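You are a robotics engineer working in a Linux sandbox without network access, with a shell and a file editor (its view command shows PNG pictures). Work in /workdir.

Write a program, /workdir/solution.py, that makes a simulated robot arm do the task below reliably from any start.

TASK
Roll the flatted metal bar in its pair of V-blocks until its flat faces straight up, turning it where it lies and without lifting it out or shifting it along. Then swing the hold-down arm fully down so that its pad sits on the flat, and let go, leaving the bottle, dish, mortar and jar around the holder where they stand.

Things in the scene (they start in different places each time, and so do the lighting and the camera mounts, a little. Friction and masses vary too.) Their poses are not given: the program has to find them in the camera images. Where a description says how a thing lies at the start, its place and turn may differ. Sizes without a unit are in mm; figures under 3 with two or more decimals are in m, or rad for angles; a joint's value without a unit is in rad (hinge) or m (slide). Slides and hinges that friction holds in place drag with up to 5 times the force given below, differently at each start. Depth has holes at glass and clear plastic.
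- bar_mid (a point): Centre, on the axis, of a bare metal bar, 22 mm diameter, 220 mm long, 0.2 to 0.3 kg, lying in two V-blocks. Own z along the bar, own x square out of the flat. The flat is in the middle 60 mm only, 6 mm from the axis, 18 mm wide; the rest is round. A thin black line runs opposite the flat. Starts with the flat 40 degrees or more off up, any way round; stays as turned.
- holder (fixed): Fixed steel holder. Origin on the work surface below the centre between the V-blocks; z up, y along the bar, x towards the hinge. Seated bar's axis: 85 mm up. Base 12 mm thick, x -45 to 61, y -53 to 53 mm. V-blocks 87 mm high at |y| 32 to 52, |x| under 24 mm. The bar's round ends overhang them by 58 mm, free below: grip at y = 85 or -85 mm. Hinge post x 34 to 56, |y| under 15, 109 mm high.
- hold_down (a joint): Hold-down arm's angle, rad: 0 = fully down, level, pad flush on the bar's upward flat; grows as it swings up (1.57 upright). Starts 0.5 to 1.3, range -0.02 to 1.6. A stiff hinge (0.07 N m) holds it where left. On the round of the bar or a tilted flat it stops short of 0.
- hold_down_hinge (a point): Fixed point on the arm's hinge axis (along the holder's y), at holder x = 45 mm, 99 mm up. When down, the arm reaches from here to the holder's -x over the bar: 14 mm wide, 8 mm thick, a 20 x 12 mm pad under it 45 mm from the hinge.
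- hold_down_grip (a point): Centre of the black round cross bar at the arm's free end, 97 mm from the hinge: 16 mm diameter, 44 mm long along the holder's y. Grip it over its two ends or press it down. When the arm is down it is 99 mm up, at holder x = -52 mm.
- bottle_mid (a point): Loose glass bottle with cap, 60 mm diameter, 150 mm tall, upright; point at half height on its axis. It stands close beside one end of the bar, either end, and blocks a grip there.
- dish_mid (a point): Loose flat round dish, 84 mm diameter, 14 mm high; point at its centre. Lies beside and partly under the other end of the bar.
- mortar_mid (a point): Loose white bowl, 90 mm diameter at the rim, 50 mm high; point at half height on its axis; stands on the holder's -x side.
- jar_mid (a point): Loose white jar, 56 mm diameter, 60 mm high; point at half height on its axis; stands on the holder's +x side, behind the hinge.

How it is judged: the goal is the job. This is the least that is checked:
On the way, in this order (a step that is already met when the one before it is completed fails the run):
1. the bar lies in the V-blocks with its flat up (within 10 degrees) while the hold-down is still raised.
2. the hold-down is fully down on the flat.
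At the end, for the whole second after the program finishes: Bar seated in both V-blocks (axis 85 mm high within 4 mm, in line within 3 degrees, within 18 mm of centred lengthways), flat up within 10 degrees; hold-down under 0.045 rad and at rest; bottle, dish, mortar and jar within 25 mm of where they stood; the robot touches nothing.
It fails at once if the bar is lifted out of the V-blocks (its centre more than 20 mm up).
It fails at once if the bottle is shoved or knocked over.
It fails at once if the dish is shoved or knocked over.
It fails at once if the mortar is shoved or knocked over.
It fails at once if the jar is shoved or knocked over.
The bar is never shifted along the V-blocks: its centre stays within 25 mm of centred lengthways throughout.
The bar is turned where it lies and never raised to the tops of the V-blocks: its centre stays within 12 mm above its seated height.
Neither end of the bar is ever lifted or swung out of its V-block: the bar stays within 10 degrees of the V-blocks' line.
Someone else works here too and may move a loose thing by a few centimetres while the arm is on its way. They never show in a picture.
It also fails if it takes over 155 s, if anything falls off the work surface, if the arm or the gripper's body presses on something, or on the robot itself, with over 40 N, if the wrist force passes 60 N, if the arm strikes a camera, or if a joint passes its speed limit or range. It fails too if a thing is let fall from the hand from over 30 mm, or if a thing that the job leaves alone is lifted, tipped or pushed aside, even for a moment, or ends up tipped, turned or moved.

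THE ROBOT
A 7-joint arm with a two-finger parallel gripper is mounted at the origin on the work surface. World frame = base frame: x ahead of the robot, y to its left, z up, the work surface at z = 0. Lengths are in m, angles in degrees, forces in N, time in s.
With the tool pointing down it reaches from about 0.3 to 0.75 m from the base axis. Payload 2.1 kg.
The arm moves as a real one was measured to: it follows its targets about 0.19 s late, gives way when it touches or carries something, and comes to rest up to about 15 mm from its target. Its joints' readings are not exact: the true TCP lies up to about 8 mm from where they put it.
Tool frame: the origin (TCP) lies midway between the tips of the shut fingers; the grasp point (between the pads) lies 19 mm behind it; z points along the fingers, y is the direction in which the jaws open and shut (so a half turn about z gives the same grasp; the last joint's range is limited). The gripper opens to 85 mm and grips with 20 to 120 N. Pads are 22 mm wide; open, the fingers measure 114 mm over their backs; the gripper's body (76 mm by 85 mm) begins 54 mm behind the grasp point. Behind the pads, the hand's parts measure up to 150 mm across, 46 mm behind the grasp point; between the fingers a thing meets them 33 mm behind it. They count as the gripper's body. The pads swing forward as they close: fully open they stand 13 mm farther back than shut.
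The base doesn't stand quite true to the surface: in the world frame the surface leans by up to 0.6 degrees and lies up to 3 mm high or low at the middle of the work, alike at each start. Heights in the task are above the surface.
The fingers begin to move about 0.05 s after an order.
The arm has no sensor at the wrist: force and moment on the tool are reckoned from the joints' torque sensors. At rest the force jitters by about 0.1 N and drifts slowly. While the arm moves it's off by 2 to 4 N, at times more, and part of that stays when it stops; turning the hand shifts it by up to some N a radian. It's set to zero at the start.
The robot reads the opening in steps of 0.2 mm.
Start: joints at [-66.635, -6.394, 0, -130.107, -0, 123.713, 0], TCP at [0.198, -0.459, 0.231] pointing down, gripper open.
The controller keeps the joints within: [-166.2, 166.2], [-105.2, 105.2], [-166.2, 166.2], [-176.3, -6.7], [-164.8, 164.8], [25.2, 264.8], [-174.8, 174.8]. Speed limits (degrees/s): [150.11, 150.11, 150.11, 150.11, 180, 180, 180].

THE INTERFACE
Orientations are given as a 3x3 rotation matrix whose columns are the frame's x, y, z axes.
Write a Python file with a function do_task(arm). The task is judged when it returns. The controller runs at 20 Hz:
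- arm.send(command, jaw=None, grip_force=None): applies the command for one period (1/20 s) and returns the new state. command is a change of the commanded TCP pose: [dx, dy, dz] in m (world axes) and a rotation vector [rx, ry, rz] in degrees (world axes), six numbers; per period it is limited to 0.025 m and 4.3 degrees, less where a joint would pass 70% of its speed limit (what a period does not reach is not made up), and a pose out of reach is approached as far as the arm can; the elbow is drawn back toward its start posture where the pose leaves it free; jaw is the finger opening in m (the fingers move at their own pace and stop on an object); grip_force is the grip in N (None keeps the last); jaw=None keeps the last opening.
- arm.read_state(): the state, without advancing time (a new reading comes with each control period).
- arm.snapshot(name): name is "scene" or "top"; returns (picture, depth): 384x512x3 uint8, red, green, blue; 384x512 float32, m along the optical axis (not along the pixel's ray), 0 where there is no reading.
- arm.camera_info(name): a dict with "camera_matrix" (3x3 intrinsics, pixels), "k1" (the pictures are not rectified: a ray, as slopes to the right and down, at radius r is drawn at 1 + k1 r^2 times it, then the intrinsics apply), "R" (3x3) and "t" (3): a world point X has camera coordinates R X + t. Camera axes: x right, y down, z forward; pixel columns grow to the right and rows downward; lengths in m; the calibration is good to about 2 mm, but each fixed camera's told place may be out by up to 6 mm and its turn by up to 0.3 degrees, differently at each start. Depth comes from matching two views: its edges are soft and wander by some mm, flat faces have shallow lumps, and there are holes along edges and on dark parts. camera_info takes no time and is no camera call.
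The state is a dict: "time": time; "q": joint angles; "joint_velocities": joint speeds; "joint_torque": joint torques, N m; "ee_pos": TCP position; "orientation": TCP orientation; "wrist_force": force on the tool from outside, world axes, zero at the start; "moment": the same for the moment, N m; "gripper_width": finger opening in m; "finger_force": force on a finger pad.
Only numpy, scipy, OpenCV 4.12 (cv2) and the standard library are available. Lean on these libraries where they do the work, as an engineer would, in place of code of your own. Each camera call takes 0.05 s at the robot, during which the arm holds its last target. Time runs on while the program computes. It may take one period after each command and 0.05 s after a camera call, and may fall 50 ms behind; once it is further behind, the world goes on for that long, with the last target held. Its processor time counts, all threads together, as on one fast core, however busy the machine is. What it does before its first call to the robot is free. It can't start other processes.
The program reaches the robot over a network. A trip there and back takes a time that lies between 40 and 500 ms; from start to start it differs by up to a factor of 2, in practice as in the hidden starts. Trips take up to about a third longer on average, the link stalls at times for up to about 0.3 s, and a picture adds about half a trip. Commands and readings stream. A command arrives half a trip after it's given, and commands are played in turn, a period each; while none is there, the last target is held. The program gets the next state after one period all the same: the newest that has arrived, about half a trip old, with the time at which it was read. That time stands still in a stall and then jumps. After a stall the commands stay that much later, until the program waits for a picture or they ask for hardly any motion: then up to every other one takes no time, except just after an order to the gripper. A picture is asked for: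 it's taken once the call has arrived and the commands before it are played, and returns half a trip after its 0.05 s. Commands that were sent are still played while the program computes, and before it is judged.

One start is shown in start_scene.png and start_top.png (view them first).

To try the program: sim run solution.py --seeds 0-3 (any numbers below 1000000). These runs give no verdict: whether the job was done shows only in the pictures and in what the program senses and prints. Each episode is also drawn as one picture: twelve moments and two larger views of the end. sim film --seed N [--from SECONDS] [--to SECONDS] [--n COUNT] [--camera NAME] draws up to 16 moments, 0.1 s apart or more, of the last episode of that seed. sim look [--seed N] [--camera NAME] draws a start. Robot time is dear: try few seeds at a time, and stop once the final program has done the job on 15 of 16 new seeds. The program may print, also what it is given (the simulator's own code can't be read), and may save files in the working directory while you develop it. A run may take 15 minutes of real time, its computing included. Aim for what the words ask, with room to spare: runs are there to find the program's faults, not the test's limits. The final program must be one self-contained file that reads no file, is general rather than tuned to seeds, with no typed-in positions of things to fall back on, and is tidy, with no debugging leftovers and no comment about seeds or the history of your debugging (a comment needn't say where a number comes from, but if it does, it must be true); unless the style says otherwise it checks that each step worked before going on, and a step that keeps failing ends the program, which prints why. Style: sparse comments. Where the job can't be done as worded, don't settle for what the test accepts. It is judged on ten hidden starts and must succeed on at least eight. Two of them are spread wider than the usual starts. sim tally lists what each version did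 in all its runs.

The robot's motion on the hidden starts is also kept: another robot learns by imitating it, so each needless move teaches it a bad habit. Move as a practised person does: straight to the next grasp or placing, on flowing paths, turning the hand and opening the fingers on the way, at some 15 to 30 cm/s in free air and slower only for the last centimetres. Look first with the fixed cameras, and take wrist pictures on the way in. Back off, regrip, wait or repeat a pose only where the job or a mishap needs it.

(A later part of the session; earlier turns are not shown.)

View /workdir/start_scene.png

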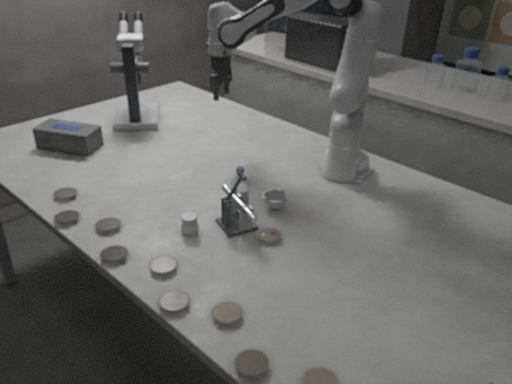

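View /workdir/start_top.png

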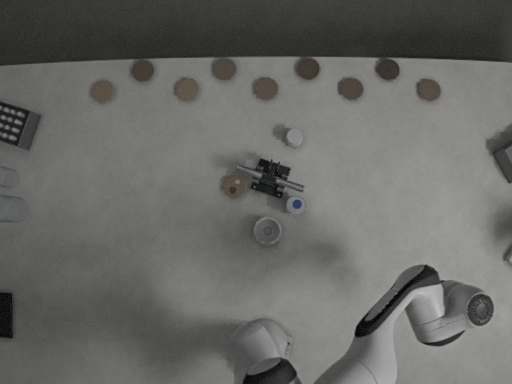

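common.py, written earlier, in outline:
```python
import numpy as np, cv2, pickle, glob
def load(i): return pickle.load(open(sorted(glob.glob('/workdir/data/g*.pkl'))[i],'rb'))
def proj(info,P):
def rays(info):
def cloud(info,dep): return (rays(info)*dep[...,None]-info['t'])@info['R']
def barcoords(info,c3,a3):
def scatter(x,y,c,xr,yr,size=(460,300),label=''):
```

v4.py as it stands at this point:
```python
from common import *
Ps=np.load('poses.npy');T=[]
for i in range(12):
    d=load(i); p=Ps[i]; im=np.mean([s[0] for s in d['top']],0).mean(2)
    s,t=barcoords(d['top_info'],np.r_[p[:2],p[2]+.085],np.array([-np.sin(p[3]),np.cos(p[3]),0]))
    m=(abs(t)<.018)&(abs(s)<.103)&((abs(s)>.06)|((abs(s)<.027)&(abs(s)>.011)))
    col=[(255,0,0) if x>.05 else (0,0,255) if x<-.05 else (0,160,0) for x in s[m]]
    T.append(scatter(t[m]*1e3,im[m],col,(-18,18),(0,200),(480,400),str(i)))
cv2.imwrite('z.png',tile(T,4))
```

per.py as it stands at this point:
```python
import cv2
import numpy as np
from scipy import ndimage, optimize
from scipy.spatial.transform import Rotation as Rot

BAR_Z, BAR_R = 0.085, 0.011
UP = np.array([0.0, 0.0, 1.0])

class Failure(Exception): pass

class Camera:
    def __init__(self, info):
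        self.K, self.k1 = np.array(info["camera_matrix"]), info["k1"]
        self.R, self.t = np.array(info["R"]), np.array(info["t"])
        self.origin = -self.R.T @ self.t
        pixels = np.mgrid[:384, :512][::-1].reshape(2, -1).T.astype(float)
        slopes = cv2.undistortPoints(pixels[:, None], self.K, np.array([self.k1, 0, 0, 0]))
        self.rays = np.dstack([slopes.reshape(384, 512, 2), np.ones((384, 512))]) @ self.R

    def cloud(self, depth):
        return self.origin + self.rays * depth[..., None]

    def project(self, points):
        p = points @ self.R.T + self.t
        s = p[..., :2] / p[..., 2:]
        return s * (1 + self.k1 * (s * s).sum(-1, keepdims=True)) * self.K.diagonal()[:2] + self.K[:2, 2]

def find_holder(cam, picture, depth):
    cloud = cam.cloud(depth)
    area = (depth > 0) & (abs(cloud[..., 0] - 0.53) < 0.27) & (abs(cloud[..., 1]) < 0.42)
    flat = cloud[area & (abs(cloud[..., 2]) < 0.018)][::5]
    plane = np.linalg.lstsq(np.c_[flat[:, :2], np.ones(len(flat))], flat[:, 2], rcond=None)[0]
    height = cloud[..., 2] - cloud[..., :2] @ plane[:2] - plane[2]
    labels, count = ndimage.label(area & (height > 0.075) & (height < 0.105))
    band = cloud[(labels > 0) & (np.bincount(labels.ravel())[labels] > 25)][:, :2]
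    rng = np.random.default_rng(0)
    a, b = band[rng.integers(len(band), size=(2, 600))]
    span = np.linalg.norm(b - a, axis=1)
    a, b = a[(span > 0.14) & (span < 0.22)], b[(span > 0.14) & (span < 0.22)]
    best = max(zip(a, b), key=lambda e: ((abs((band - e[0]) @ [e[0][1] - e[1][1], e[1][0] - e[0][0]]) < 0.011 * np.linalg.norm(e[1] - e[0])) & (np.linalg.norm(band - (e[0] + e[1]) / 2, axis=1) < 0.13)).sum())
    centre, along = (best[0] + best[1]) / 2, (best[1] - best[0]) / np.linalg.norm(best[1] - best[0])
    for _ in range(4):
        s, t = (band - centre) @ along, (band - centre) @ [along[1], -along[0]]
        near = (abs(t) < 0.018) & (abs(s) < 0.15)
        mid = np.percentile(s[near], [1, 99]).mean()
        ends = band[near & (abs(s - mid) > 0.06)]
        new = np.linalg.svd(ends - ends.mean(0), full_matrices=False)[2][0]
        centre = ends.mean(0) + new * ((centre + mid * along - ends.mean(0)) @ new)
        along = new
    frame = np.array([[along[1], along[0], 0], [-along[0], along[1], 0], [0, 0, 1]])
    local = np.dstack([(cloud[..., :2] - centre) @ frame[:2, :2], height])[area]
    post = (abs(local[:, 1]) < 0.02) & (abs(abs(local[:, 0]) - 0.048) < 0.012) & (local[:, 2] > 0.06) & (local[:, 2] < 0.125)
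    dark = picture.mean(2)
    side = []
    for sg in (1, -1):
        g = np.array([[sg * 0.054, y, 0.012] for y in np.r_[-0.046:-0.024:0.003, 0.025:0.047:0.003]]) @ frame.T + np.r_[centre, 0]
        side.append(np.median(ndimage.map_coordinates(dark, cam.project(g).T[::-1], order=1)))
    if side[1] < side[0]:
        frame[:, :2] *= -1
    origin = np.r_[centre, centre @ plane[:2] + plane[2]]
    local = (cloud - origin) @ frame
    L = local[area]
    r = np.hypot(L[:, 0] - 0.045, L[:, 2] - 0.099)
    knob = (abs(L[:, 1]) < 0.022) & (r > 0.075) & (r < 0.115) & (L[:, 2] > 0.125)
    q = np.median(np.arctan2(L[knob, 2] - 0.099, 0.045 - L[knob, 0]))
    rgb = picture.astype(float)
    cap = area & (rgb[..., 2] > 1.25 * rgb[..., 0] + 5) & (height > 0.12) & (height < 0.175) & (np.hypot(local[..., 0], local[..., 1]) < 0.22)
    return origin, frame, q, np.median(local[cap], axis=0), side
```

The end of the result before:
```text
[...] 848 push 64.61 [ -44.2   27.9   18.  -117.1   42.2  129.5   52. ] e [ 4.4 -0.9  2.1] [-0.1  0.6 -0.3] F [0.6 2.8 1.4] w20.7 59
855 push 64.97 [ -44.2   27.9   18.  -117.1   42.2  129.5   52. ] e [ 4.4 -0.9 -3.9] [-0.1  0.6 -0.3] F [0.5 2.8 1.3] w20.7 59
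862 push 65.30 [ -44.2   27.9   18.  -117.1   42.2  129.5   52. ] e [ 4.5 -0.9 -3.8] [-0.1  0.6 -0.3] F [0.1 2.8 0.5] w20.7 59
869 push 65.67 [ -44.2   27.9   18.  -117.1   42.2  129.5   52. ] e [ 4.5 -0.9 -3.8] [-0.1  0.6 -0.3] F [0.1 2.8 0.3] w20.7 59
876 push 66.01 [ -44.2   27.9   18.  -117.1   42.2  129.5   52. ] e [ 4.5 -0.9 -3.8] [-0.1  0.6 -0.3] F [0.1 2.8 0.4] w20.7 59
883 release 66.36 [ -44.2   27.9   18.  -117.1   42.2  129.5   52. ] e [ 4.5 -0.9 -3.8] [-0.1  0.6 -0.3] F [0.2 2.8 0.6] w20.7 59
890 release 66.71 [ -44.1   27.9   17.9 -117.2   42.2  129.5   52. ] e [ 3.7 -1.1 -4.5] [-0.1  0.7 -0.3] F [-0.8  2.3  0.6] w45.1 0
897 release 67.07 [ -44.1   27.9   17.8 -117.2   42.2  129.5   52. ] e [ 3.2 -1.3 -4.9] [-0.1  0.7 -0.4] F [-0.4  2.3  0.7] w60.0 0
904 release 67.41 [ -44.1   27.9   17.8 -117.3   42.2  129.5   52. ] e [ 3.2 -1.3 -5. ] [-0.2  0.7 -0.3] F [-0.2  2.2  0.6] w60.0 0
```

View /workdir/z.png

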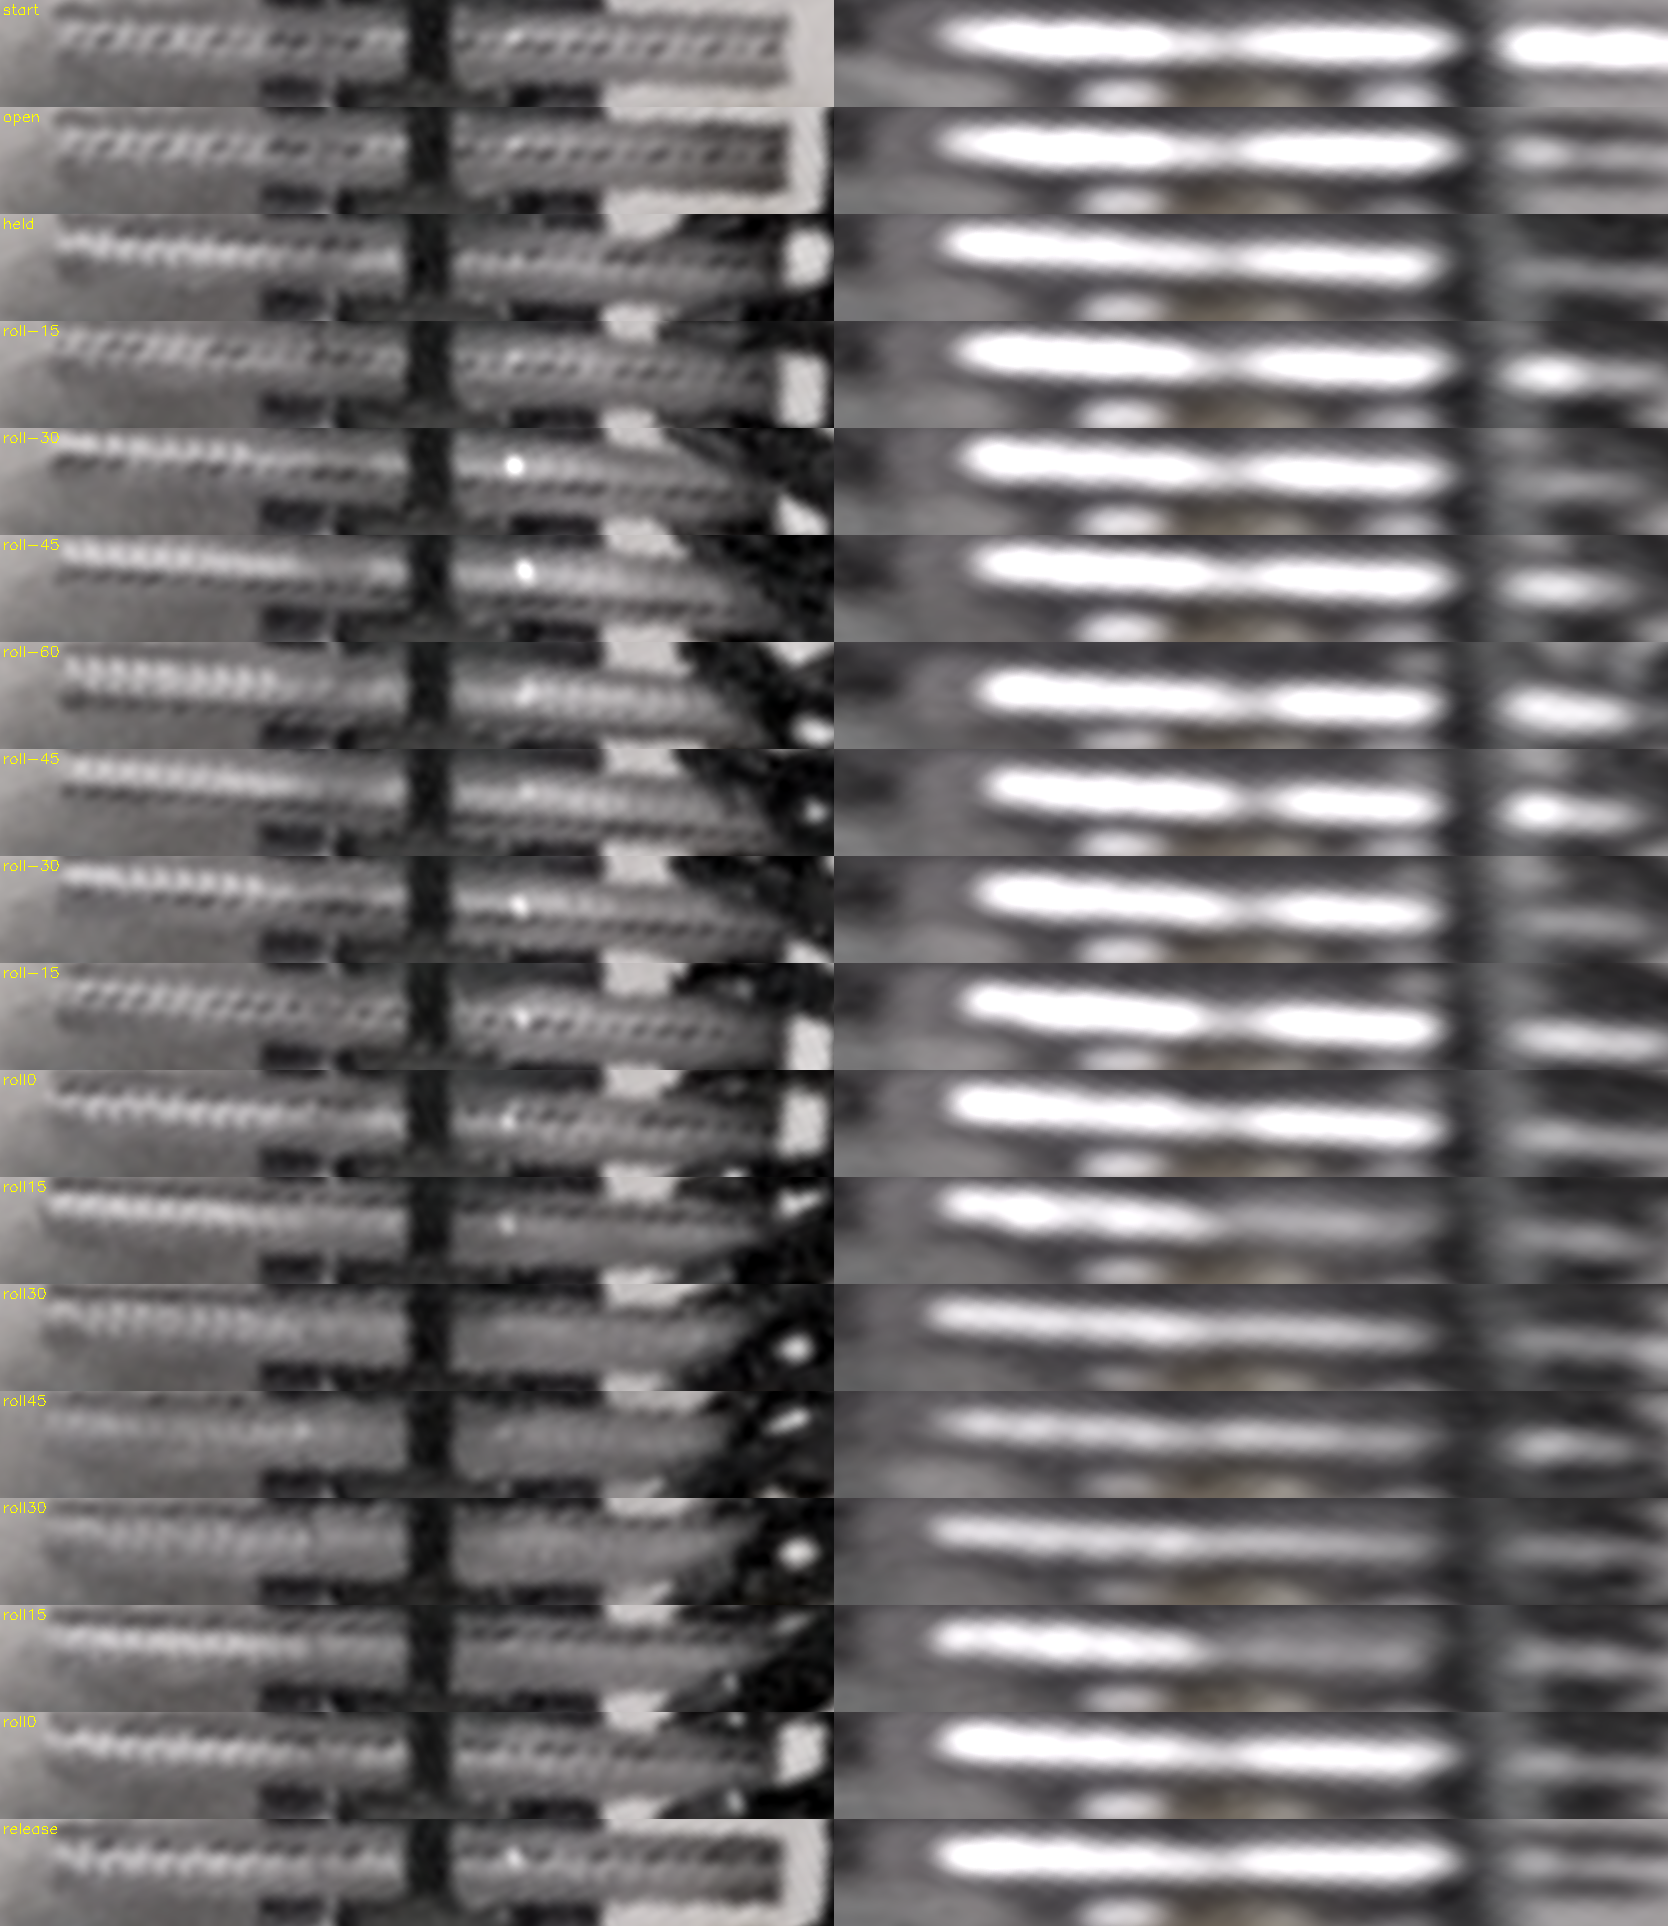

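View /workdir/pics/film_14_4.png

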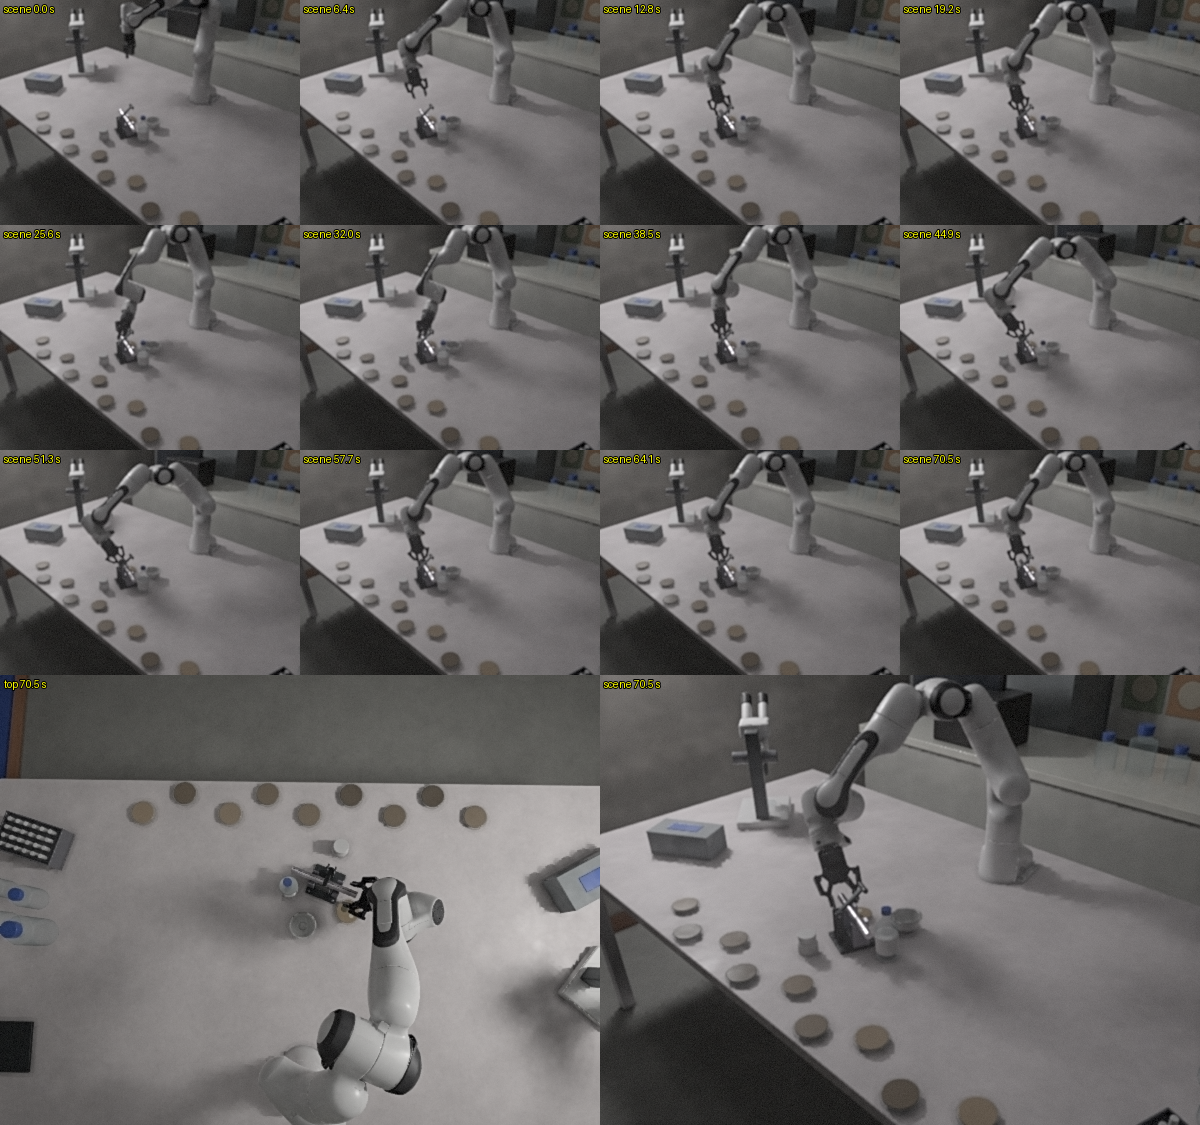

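```bash
cd /workdir; cat > v6.py <<'E'
from common import *
np.set_printoptions(linewidth=200,precision=2,suppress=True)
d=pickle.load(open('data/e1_583.pkl','rb')); F=d['F']; c3=d['o']+[0,0,.085]
for k in (8,0):
    im=d['pics'][k]['im']; u,v=proj(d['top_info'],c3-F[:,1]*.03).astype(int)
    print(im[v-6:v+10,u-6:u+22,1])
for i in (1,4,6):
  g=load(i)
  for cam in('top','scene'):
    n=(g[cam][0][0].astype(float)-g[cam][1][0])[100:300,150:350]; 
    print(cam,n.std((0,1))/1.41,np.corrcoef(n.reshape(-1,3).T)[0],[round((n[:,1:]*n[:,:-1]).mean()/n.var(),2),round((n[:,2:]*n[:,:-2]).mean()/n.var(),2),round((n[1:]*n[:-1]).mean()/n.var(),2)],n.mean())
T=[]
for i in range(12):
    g=load(i); im=np.mean([s[0] for s in g['top']],0).mean(2); p=np.load('poses.npy')[i]
    u,v=proj(g['top_info'],[*p[:2],.085]).astype(int); c=im[v-48:v+48,u-48:u+48]
    S=np.log(abs(np.fft.fftshift(np.fft.fft2((c-c.mean())*np.outer(np.hanning(96),np.hanning(96)))))+1)
    f=np.fft.fftfreq(96); r=f[:,None]**2+f[None]**2; H=np.exp(-2*np.pi**2*.55**2*r)
    e=np.fft.ifft2(np.fft.fft2(c)*H/(H*H+.003)).real
    T.append(cv2.resize(np.clip(e[20:76,5:91]*150/np.median(c),0,255).astype(np.uint8),None,fx=7,fy=7,interpolation=cv2.INTER_NEAREST))
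cv2.imwrite('z.png',tile(T,3))
E
python3 v6.py
```

View /workdir/z.png

```text
[[ 23  18  30  57  53  45  42  45  42  44  43  48  65  63  55  53  47  46  73 131 140 141 140 139 141 146 148 148]
 [ 18  23  51  92  79  56  51  48  41  46  48  54  87  91  84  65  55  70  93 135 139 142 142 139 145 148 148 148]
 [ 21  33  83  96  92  84  79  62  50  48  43  59  83  75  83  93 102 137 125 135 140 145 142 142 144 146 145 144]
 [ 19  45 109 114 104  95  88  85  76  60  54  41  47  57  69  66  76 120 136 138 142 142 144 149 149 147 148 149]
 [ 20  52 103 123 126 117 111 140 100  93  83  59  41  38  41  42  69 127 142 141 143 143 143 149 148 147 150 151]
 [ 27  58  60  74 107 121 154 234 148 114 109  95  85  58  39  35  65 141 144 143 145 144 142 142 133 137 148 150]
 [ 43  71  75  79  77  82 119 161 135 138 137 114 107  94  83  68  83 139 144 147 148 139  97  95  49  40  63  83]
 [ 42  66  80  76  73  77  73  82 106 121 127 126 133 113  99  84  82 101 133 143 145 118  59  66  36   0  16  38]
 [ 43  64  80  77  76  80  76  85  80  71  88 113 121 120 121 103  89  82  87 106 133 116  56  46  54  21   2   6]
 [ 51  48  45  51  70  76  81  86  86  84  83  64  70  98 112 111 109  94  85  81  89 104  96  44  41  47  37   6]
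 [ 50  49  50  50  63  30  32  58  78  88  94  91  81  63  68  99 105 103  95  94  84  84  89  72  37  42  55  30]
 [ 45  47  49  50  39  22  11  18  32  52  77  90  94  91  93  89  78  93 100 103  96  93  86  88  59  34  47  51]
 [ 33  38  45  47  28  20  23  29  31  28  31  44  76  91  98  88  90  82  76  86  95  95  90  90  78  56  43  44]
 [ 28  32  36  24  22  10  33  54  53  47  35  27  40  91 108  96  91  85  86  80  59  67  85  91  85  77  53  38]
 [ 12  17  27  21  18  23  62  64  76  67  49  40  62 133 144 134 109  97  78  78  81  76  55  57  75  85  61  47]
 [ 19  23  28  21  25  25  66  67  65  58  59  58  88 146 146 150 149 140  83  70  79  80  74  65  55  51  58  53]]
[[ 15  18  30  49  45  43  40  44  41  46  43  49  61  62  48  47  42  42  67 124 134 135 135 134 135 143 142 142]
 [ 22  16  47  81  62  45  48  45  38  45  41  54  83  83  75  61  52  70  88 130 134 135 136 137 140 139 144 142]
 [  9  29  72  79  72  67  61  55  43  42  39  55  73  70  73  82  93 130 124 129 135 137 136 139 140 141 142 142]
 [ 23  46  93  86  80  78  74  66  66  49  42  41  41  45  59  61  74 113 130 136 135 135 137 139 141 139 142 144]
 [ 21  57  64  72 104 102  94  97  95  85  73  57  46  36  33  35  60 119 137 137 134 137 135 141 141 138 139 143]
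 [ 30  72  87  92  89  92 119 149 122 109  99  88  79  67  48  35  58 133 137 136 136 136 137 141 140 139 139 138]
 [ 41  75  78  82  92 105 101  86  84 110 119 112 110  96  87  78  80 123 136 139 139 139 140 141 139 140 140 139]
 [ 44  70  74  77  82  87  90  92  90  73  84 117 125 112  96 101  86  88 101 127 135 138 141 142 141 142 139 142]
 [ 38  60  79  79  80  75  82  85  85  91 101 105  80  95 116 114 100 105  86  88  92 105 128 139 143 142 141 144]
 [ 45  42  40  49  64  55  70  79  85  82  88  90 103  98  76  88 120 117 101  96  94  87  91 106 131 133 138 140]
 [ 47  48  42  46  61  32  26  39  67  75  84  88  90  89  97 108 111  96 106 115 109  98 100  93  89  94 111 129]
 [ 39  44  47  52  39  14  11  17  33  35  60  74  79  87  87  90  98 105 104  78  89 117 116  98  92  91  88  93]
 [ 32  44  44  44  25  19  22  40  45  39  32  33  47  74  92  88  88  92  91 101 115 114 103 116 116 100  94  96]
 [ 25  36  38  30  12  11  31  61  64  54  51  38  41  86 121 105  96  94  92  95  97 101 109 102  80  85 108 108]
 [ 22  28  22  23  18  25  61  72  80  78  61  56  72 126 138 140 142 134 112 101  94  92  98  96 100 107 105  99]
 [ 30  19  20  27  16  27  67  64  66  65  72  77 106 138 141 142 144 145 141 130 110  97  90  86  90  91 100 107]]
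top [1.28 1.28 1.28] [1.   0.93 0.94] [np.float64(-0.02), np.float64(-0.01), np.float64(-0.02)] 0.005316666666666667
scene [1.75 1.75 1.75] [1.   0.97 0.97] [np.float64(-0.05), np.float64(-0.02), np.float64(-0.06)] -0.0068583333333333335
top [1.38 1.38 1.38] [1.   0.96 0.96] [np.float64(-0.03), np.float64(-0.01), np.float64(-0.02)] -0.003416666666666667
scene [1.76 1.76 1.76] [1.   0.97 0.97] [np.float64(-0.05), np.float64(-0.02), np.float64(-0.06)] -0.0151
top [1.45 1.46 1.46] [1.   0.97 0.96] [np.float64(-0.02), np.float64(-0.03), np.float64(-0.01)] 0.005408333333333334
scene [1.76 1.76 1.76] [1.   0.98 0.96] [np.float64(-0.06), np.float64(-0.02), np.float64(-0.06)] 0.006125
```

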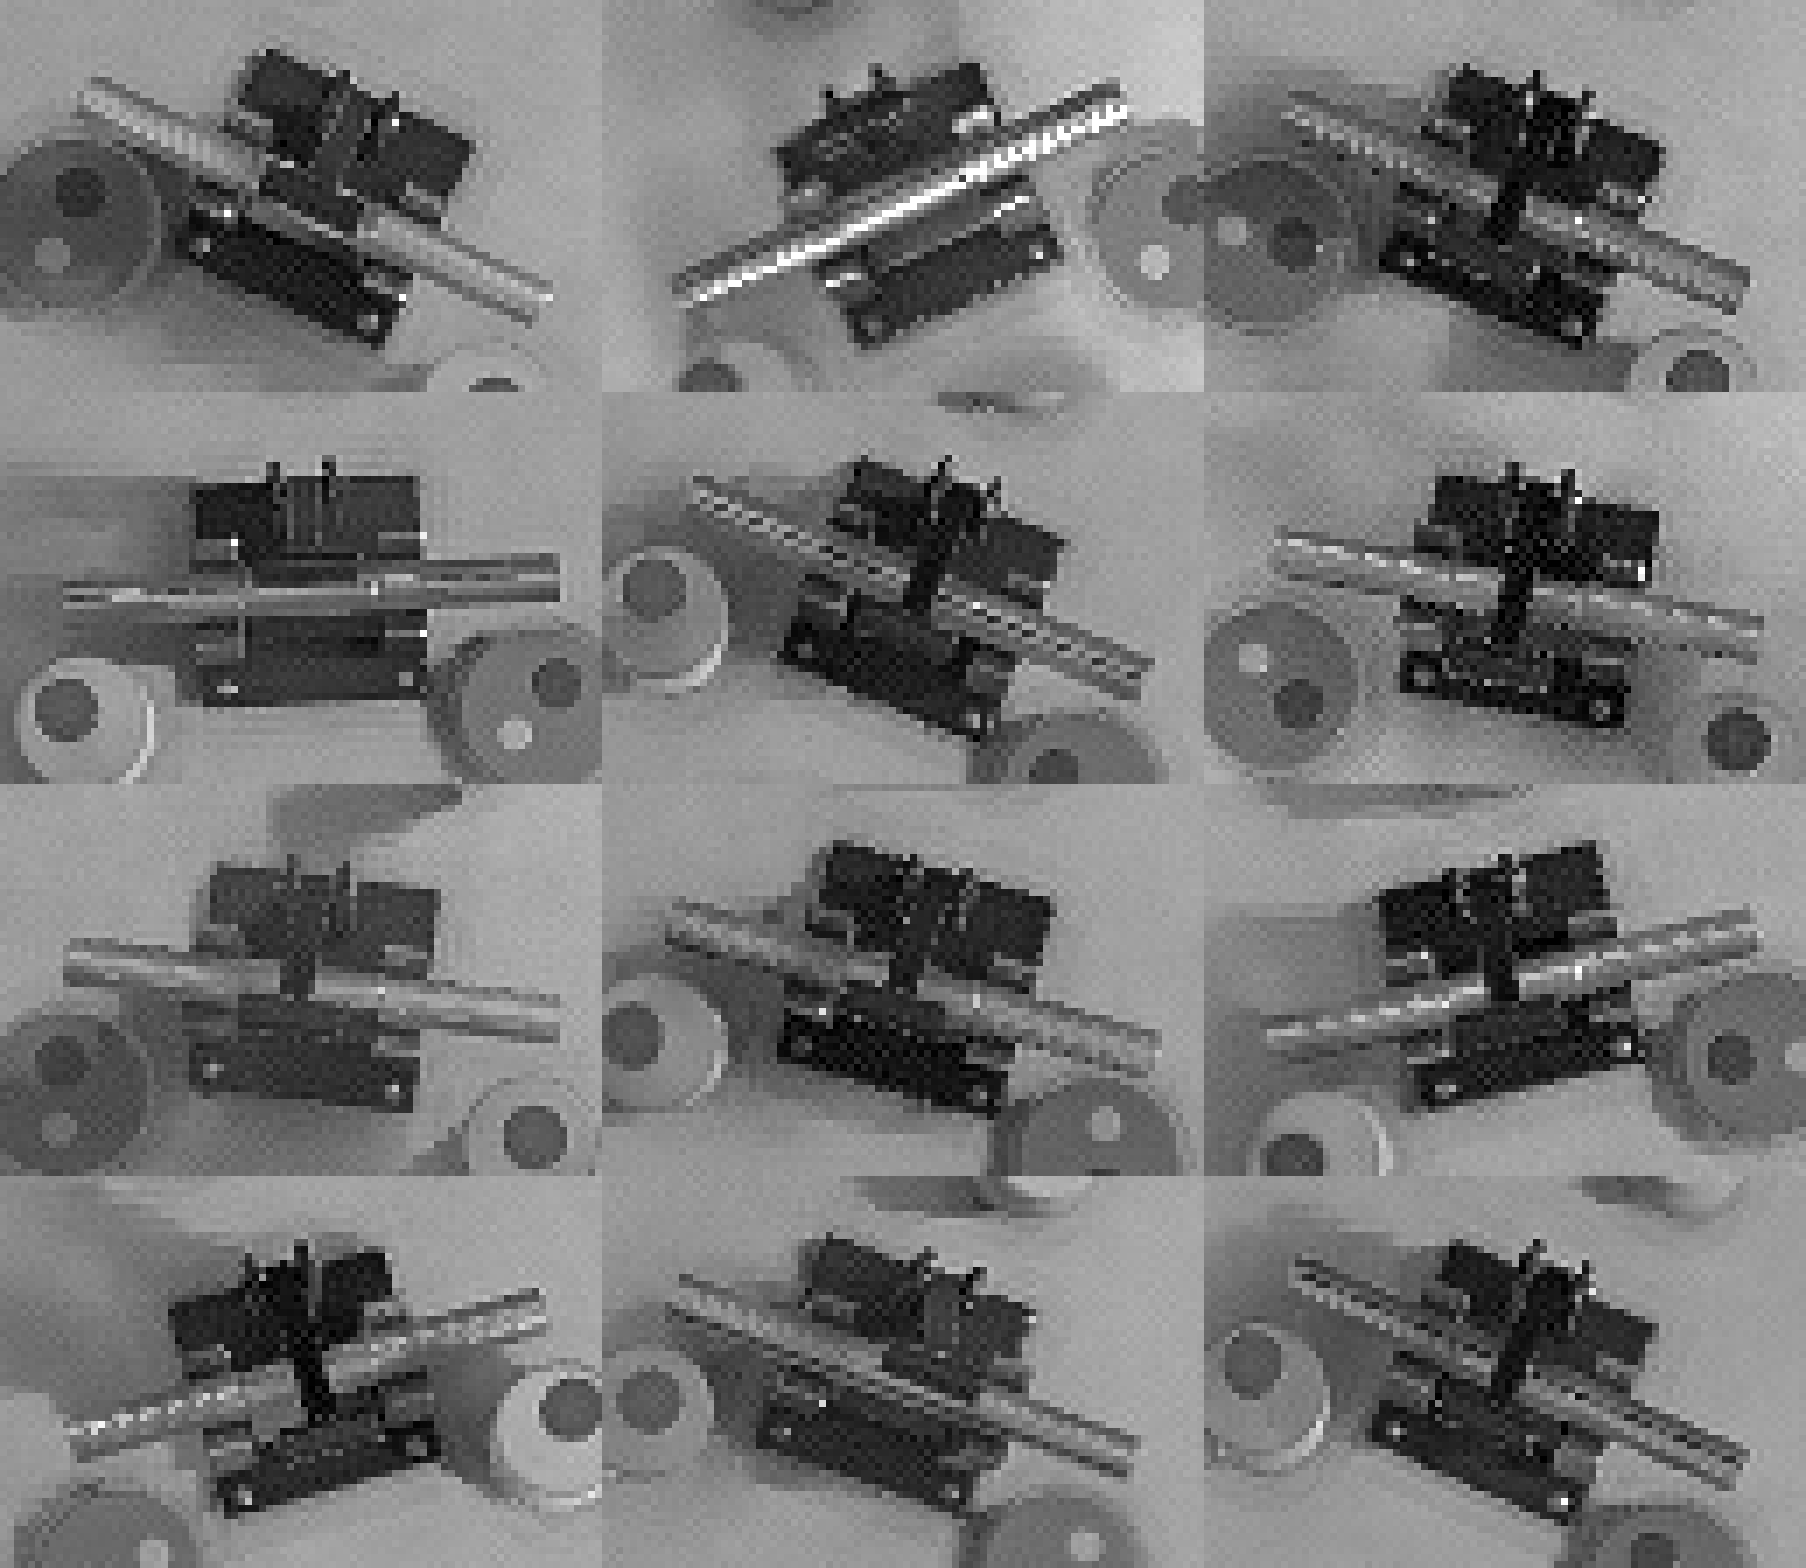

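```bash
cd /workdir; cat >> common.py <<'E'
def sharpen(c,sg=.55,lam=.003):
    c=np.pad(c,8,mode='reflect'); k=cv2.getGaussianKernel(7,sg)[:,0]
    h=lambda n:k[3]+2*sum(k[3+j]*np.cos(2*np.pi*np.fft.fftfreq(n)*j) for j in (1,2,3))
    H=h(c.shape[0])[:,None]*h(c.shape[1])[None]
    return np.fft.ifft2(np.fft.fft2(c)*H*(1+lam)/(H*H+lam)).real[8:-8,8:-8]
def align(s,t,I):
    """brute-force offset and slope making the profile a function of t"""
    best=[]
    segs=[(abs(t)<.017)&(s>a)&(s<b) for a,b in ((.06,.104),(-.104,-.06),(.034,.05),(-.05,-.034))]
    for sl in np.arange(-.04,.04,.001):
        tt=t-sl*s; m=(abs(tt)<.010)&(abs(s)>.034)&(abs(s)<.104); o=np.argsort(tt[m]); 
        best.append((np.abs(np.diff(I[m][o])).mean(),sl))
    return min(best)[1]
E
cat > v4.py <<'E'
from common import *; import sys
Ps=np.load('poses.npy');T=[]
for i in range(12):
    d=load(i); p=Ps[i]; im=sharpen(np.mean([s[0] for s in d['top']],0).mean(2),float(sys.argv[1]))
    s,t=barcoords(d['top_info'],np.r_[p[:2],p[2]+.085],np.array([-np.sin(p[3]),np.cos(p[3]),0]))
    m=(abs(t)<.025)&(abs(s)<.11); sl=align(s[m],t[m],im[m]); t=t-sl*s
    m=(abs(t)<.015)&(abs(s)<.103)&((abs(s)>.06)|((abs(s)<.027)&(abs(s)>.011)))
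    col=[(255,0,0) if x>.05 else (0,0,255) if x<-.05 else (0,160,0) for x in s[m]]
    T.append(scatter(t[m]*1e3,im[m],col,(-15,15),(0,200),(640,400),'%d %.3f'%(i,sl)))
cv2.imwrite('z.png',tile(T,3))
E
python3 v4.py .55
```

View /workdir/z.png

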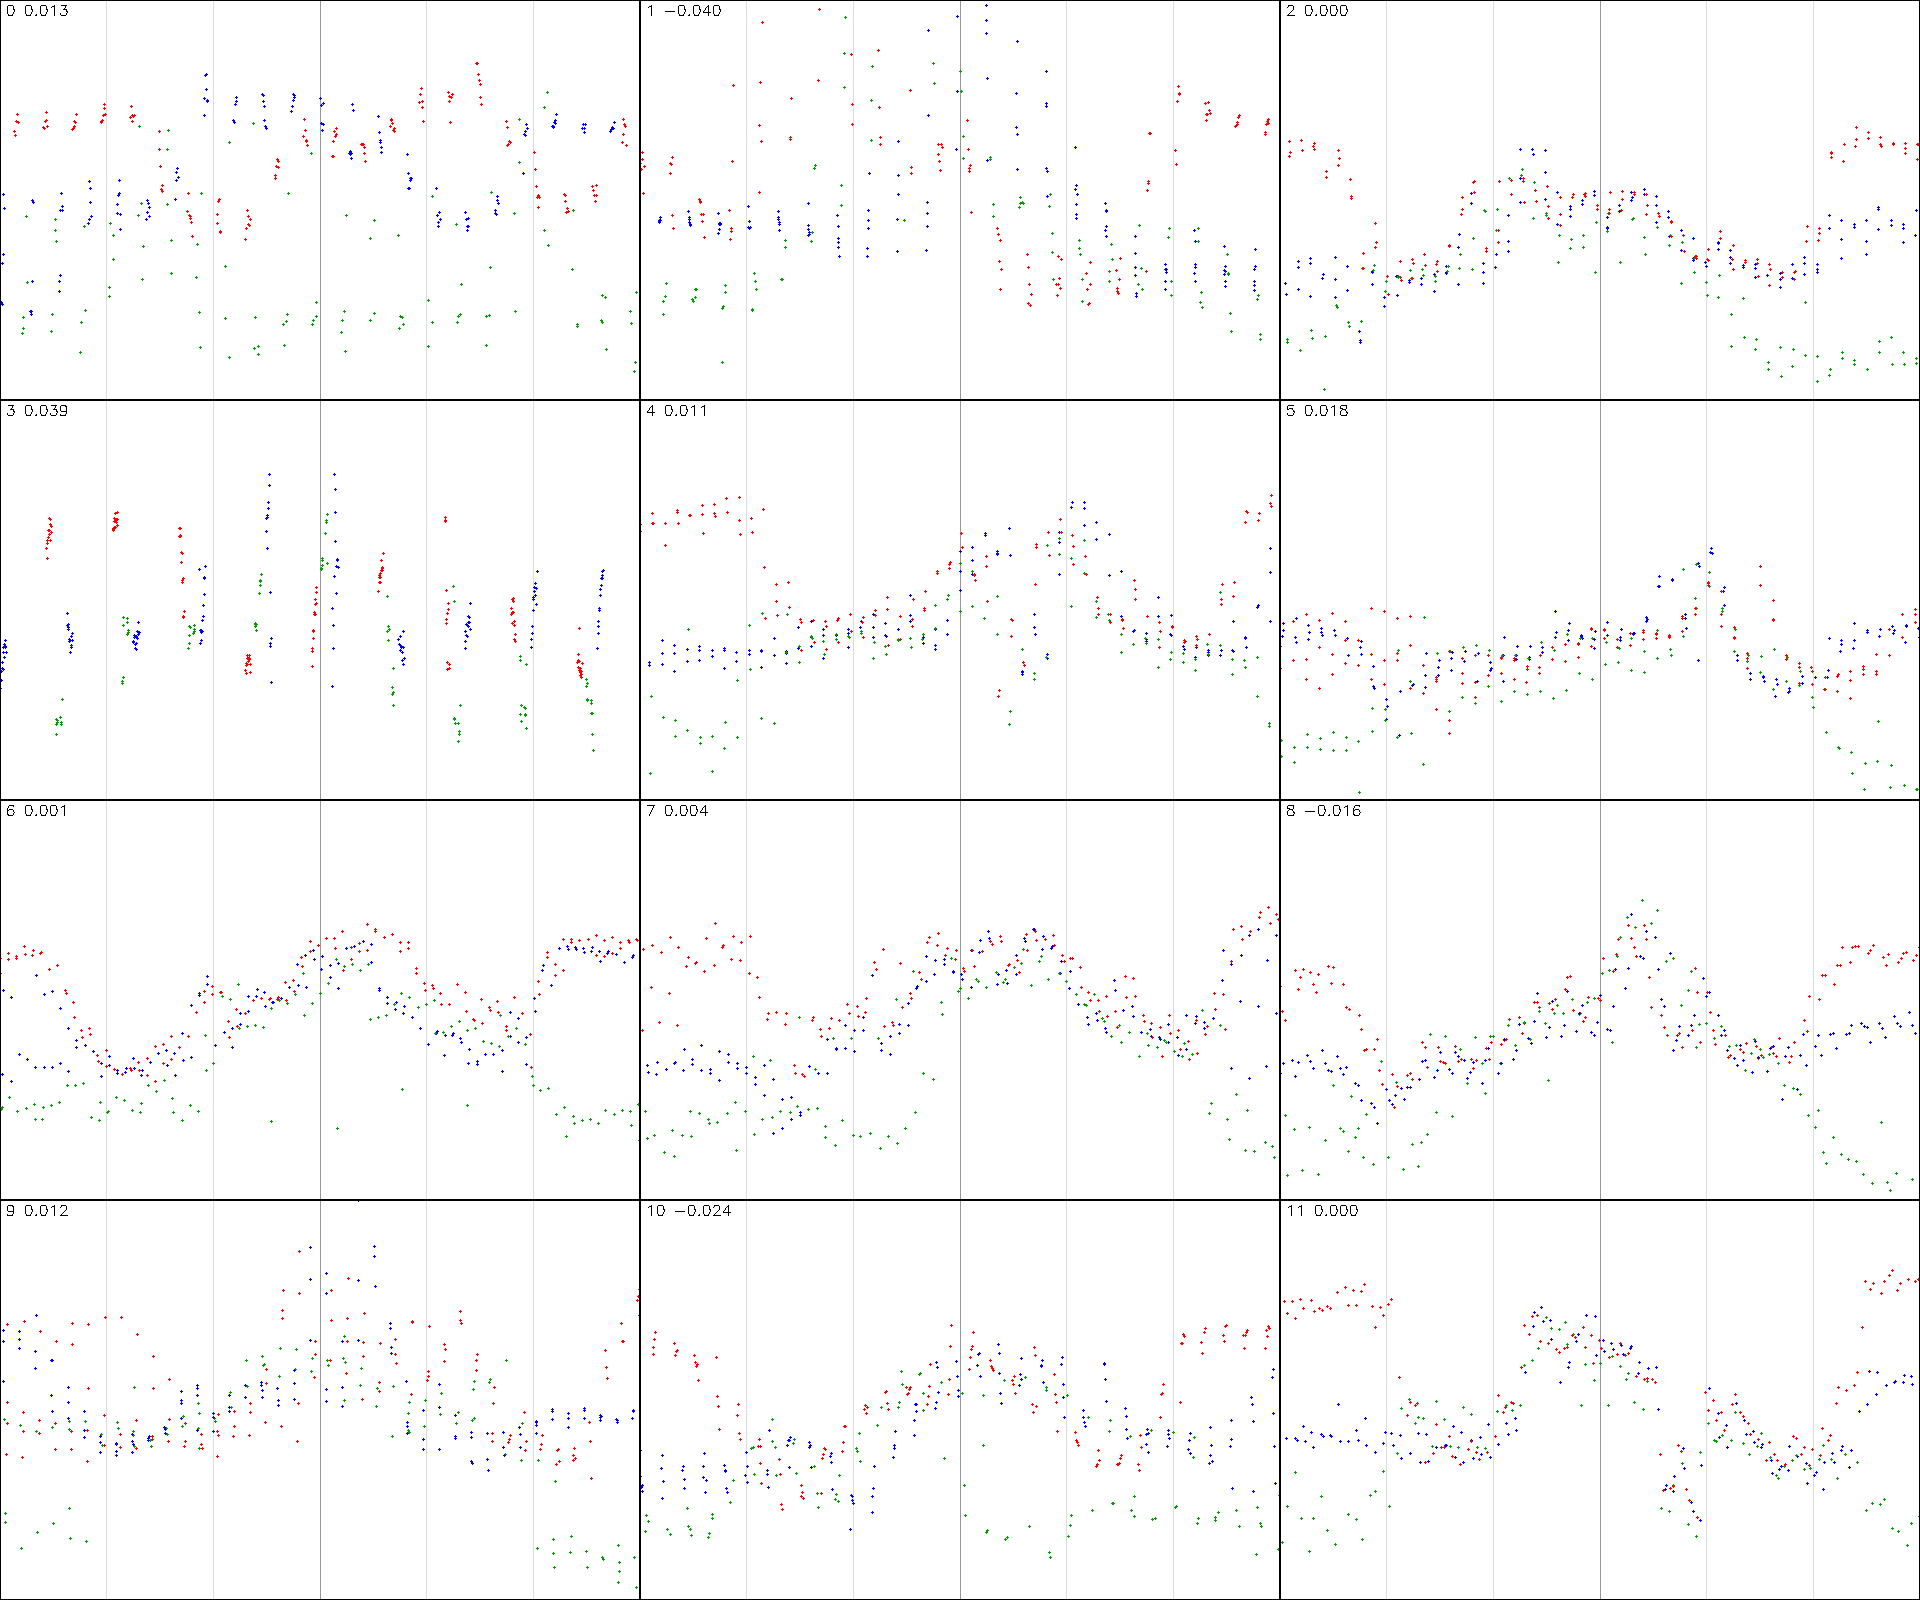

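```bash
cd /workdir; cat > est.py <<'E'
from per import *
DS, DT = 0.001, 0.00025
S = np.arange(-104, 105) * DS
T = np.arange(-96, 97) * DT

def sharpened(picture):
    grey = picture.mean(2, dtype=np.float32)
    out = grey.copy()
    for _ in range(3):
        out += grey - cv2.GaussianBlur(out, (5, 5), 0.55)
    return out

def sample(cam, grey, points):
    uv = cam.project(points).astype(np.float32)
    return cv2.remap(grey, uv[..., 0], uv[..., 1], cv2.INTER_CUBIC)

def view_angle(cam, o, F):
    eye = (cam.origin - o) @ F
    return np.arctan2(eye[0], eye[2] - BAR_Z)

def strip(cam, grey, o, F, shift=0.0, slope=0.0):
    phi = view_angle(cam, o, F)
    t = T[None] + shift + slope * S[:, None]
    local = np.dstack([t * np.cos(phi), np.broadcast_to(S[:, None], t.shape), BAR_Z - t * np.sin(phi)])
    return sample(cam, grey, o + local @ F.T)

def bar_offset(cam, grey, o, F, end=0, reach=0.004, HW=0.0106):
    img = strip(cam, grey, o, F)
    grad = ndimage.gaussian_filter1d(img, 2, axis=1, order=1)
    parts = [(0.060, 0.082), (0.082, 0.104), (-0.082, -0.060), (-0.104, -0.082), (0.010, 0.030), (-0.030, -0.010)]
    parts = [p for p in parts if end * p[0] < 0.05]
    best = (-1,)
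    shifts = np.arange(-reach, reach, 0.0001)
    for slope in np.arange(-10 * reach, 10 * reach, 0.001):
        sh = cv2.warpAffine(grad, np.array([[1, slope * DS / DT, slope * S[0] / DT], [0, 1, 0]]), grad.shape[::-1], flags=cv2.WARP_INVERSE_MAP | cv2.INTER_LINEAR)
        score = 0
        for a, b in parts:
            g = sh[(S > a) & (S < b)].mean(0)
            for side in (1, -1):
                e = side * np.interp(shifts + side * HW, T, g)
                score = score + (np.maximum(e, -0.3 * e) if abs(a) > 0.05 else 0.5 * np.maximum(-e, 0))
        best = max(best, (score.max(), shifts[score.argmax()], slope))
    return best[1:]

def base_fit(cam, grey, o, F):
    y = np.r_[-0.048:-0.024:0.001, 0.025:0.049:0.001]; x = np.r_[-0.040:-0.028:0.001, 0.028:0.057:0.001]
    pts = np.vstack([np.c_[np.full_like(y, e), y] for e in (-0.045, 0.061)] + [np.c_[x, np.full_like(x, e)] for e in (-0.053, 0.053)])
    nrm = np.repeat([[-1, 0, 0], [1, 0, 0], [0, -1, 0], [0, 1, 0]], [len(y)] * 2 + [len(x)] * 2, axis=0)
    eye = (cam.origin - o) @ F
    pts = np.c_[pts, np.zeros(len(pts))]
    pts[:, 2] = np.where(((eye - pts) * nrm).sum(1) > 0, 0, 0.012)
    d = np.arange(-24, 25) * 0.00025
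    for _ in range(2):
        prof = sample(cam, grey, o + (pts[:, None] + d[:, None] * nrm[:, None]) @ F.T)
        g = np.maximum(ndimage.gaussian_filter1d(prof, 2, axis=1, order=1), 0) ** 3
        off = (g * d).sum(1) / (g.sum(1) + 1e-9)
        A = np.c_[nrm[:, :2], pts[:, 0] * nrm[:, 1] - pts[:, 1] * nrm[:, 0], np.ones(len(pts))]
        p = optimize.least_squares(lambda p: A @ p - off, np.zeros(4), loss="soft_l1", f_scale=0.0005).x
        o, F = o + F[:, :2] @ p[:2], F @ Rot.from_rotvec([0, 0, p[2]]).as_matrix()
    return o, F, p[3]
E
python3 - <<'E'
s=open('/workdir/per.py').read()
s=s.replace("    origin = np.r_[centre","    normal = np.r_[-plane[:2], 1]\n    frame = Rot.from_rotvec(np.cross(UP, normal)).as_matrix() @ frame\n    origin = np.r_[centre")
open('/workdir/per.py','w').write(s)
E
cat > t2.py <<'E'
from common import *; from est import *; import time
R=[]
for i in range(12):
    d=load(i); cam=Camera(d['top_info']); r=[]
    for k in (0,1):
        o,F,q,b,side=find_holder(cam,*d['top'][k]); g=sharpened(d['top'][k][0]); o2,F2,w=base_fit(cam,g,o,F); t0=time.time()
        sh,sl=bar_offset(cam,g,o2,F2)
        r+=[*((o2-o)@F)[:2]*1e3,np.degrees((F.T@F2)[1,0]),w*1e3,sh*1e3,sl*100]
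    print(i,np.round(r,2),round(time.time()-t0,3),np.degrees(view_angle(cam,o,F)).round(1))
    img=strip(cam,g,o2,F2,sh,sl).T[::-1][24:-24]; im=cv2.cvtColor(cv2.resize(np.clip(img*150/np.median(g),0,255).astype(np.uint8),None,fx=4,fy=1),cv2.COLOR_GRAY2BGR); im[[72-44,72+44],::8]=(0,0,255); R.append(im)
cv2.imwrite('z.png',tile(R,2))
d=pickle.load(open('data/e1_583.pkl','rb')); cam=Camera(d['top_info']); o,F,*_=find_holder(cam,d['pics'][0]['im'],d['pics'][0]['dep']); o,F,_=base_fit(cam,sharpened(d['pics'][0]['im']),o,F)
for p in d['pics'][::2]: print(p['tag'],np.round(np.array(bar_offset(cam,sharpened(p['im']),o,F,d['end'],.006))*[1e3,100],2))
E
python3 t2.py
```

View /workdir/z.png

```text
0 [ 0.42 -3.76  1.11 -0.14  0.4   0.3   0.36 -3.45  2.07 -0.1   0.4   0.  ] 0.024 -3.7
1 [ 2.11  0.89 -0.05 -0.85  3.6   3.9   1.46  0.68 -0.25 -0.83  3.9   3.9 ] 0.023 -10.3
2 [-0.5  -0.82 -0.34 -1.22 -0.2  -0.3  -0.57 -0.66  0.38 -1.21 -0.6  -0.3 ] 0.023 -7.1
3 [ 0.4   0.01  0.06 -0.73 -0.6  -1.1   0.92  0.23  0.41 -0.75 -0.4  -0.8 ] 0.024 -6.3
4 [ 2.17 -4.08 -1.13 -1.07  0.1   0.    0.8  -1.94 -0.93 -1.05  0.1   0.  ] 0.024 -8.8
5 [ 1.09 -4.43 -0.52 -0.79 -0.4   0.    1.24 -4.29  0.09 -0.84 -0.6   0.  ] 0.024 -7.6
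6 [-1.63  2.77  0.19 -0.35  0.8   0.4  -1.37  5.05 -0.17 -0.39  0.8   0.4 ] 0.023 -4.9
7 [ 1.31 -0.25  0.11 -0.58 -0.1   0.2   1.9  -1.47 -0.19 -0.48 -0.1   0.  ] 0.024 -2.8
8 [-0.65  2.37  0.63 -1.19 -0.6  -0.3  -0.96  1.94  0.36 -1.11 -0.4  -0.7 ] 0.024 -2.6
9 [ 1.13 -0.89  1.06 -0.78 -0.6   0.4   1.14 -1.18  0.65 -0.73 -0.6   0.3 ] 0.024 -8.1
10 [-0.1   0.93  0.58 -0.75  0.7   1.2   0.91  0.41  0.46 -0.76  0.6   1.2 ] 0.024 -6.3
11 [ 0.99  0.72  0.06 -0.96 -0.1   0.3  -0.37  1.25 -0.57 -0.88 -0.1   0.  ] 0.024 -9.5
start [-0.1  0.3]
open [0.1 0. ]
held [-0.6  2.7]
roll-15 [0.4 3.7]
roll-30 [-6.  -1.9]
roll-45 [-5.8 -3.6]
roll-60 [-2.1  4.2]
roll-45 [-6.  -4.9]
roll-30 [-0.6  4.4]
roll-15 [-2.4  4.2]
roll0 [-1.6  3.3]
roll15 [-0.8  1.7]
roll30 [-0.4  1. ]
roll45 [-0.3  1.5]
roll30 [-0.1  0. ]
roll15 [-0.4 -0.3]
roll0 [-0.1  2.4]
release [0.1 0. ]
```

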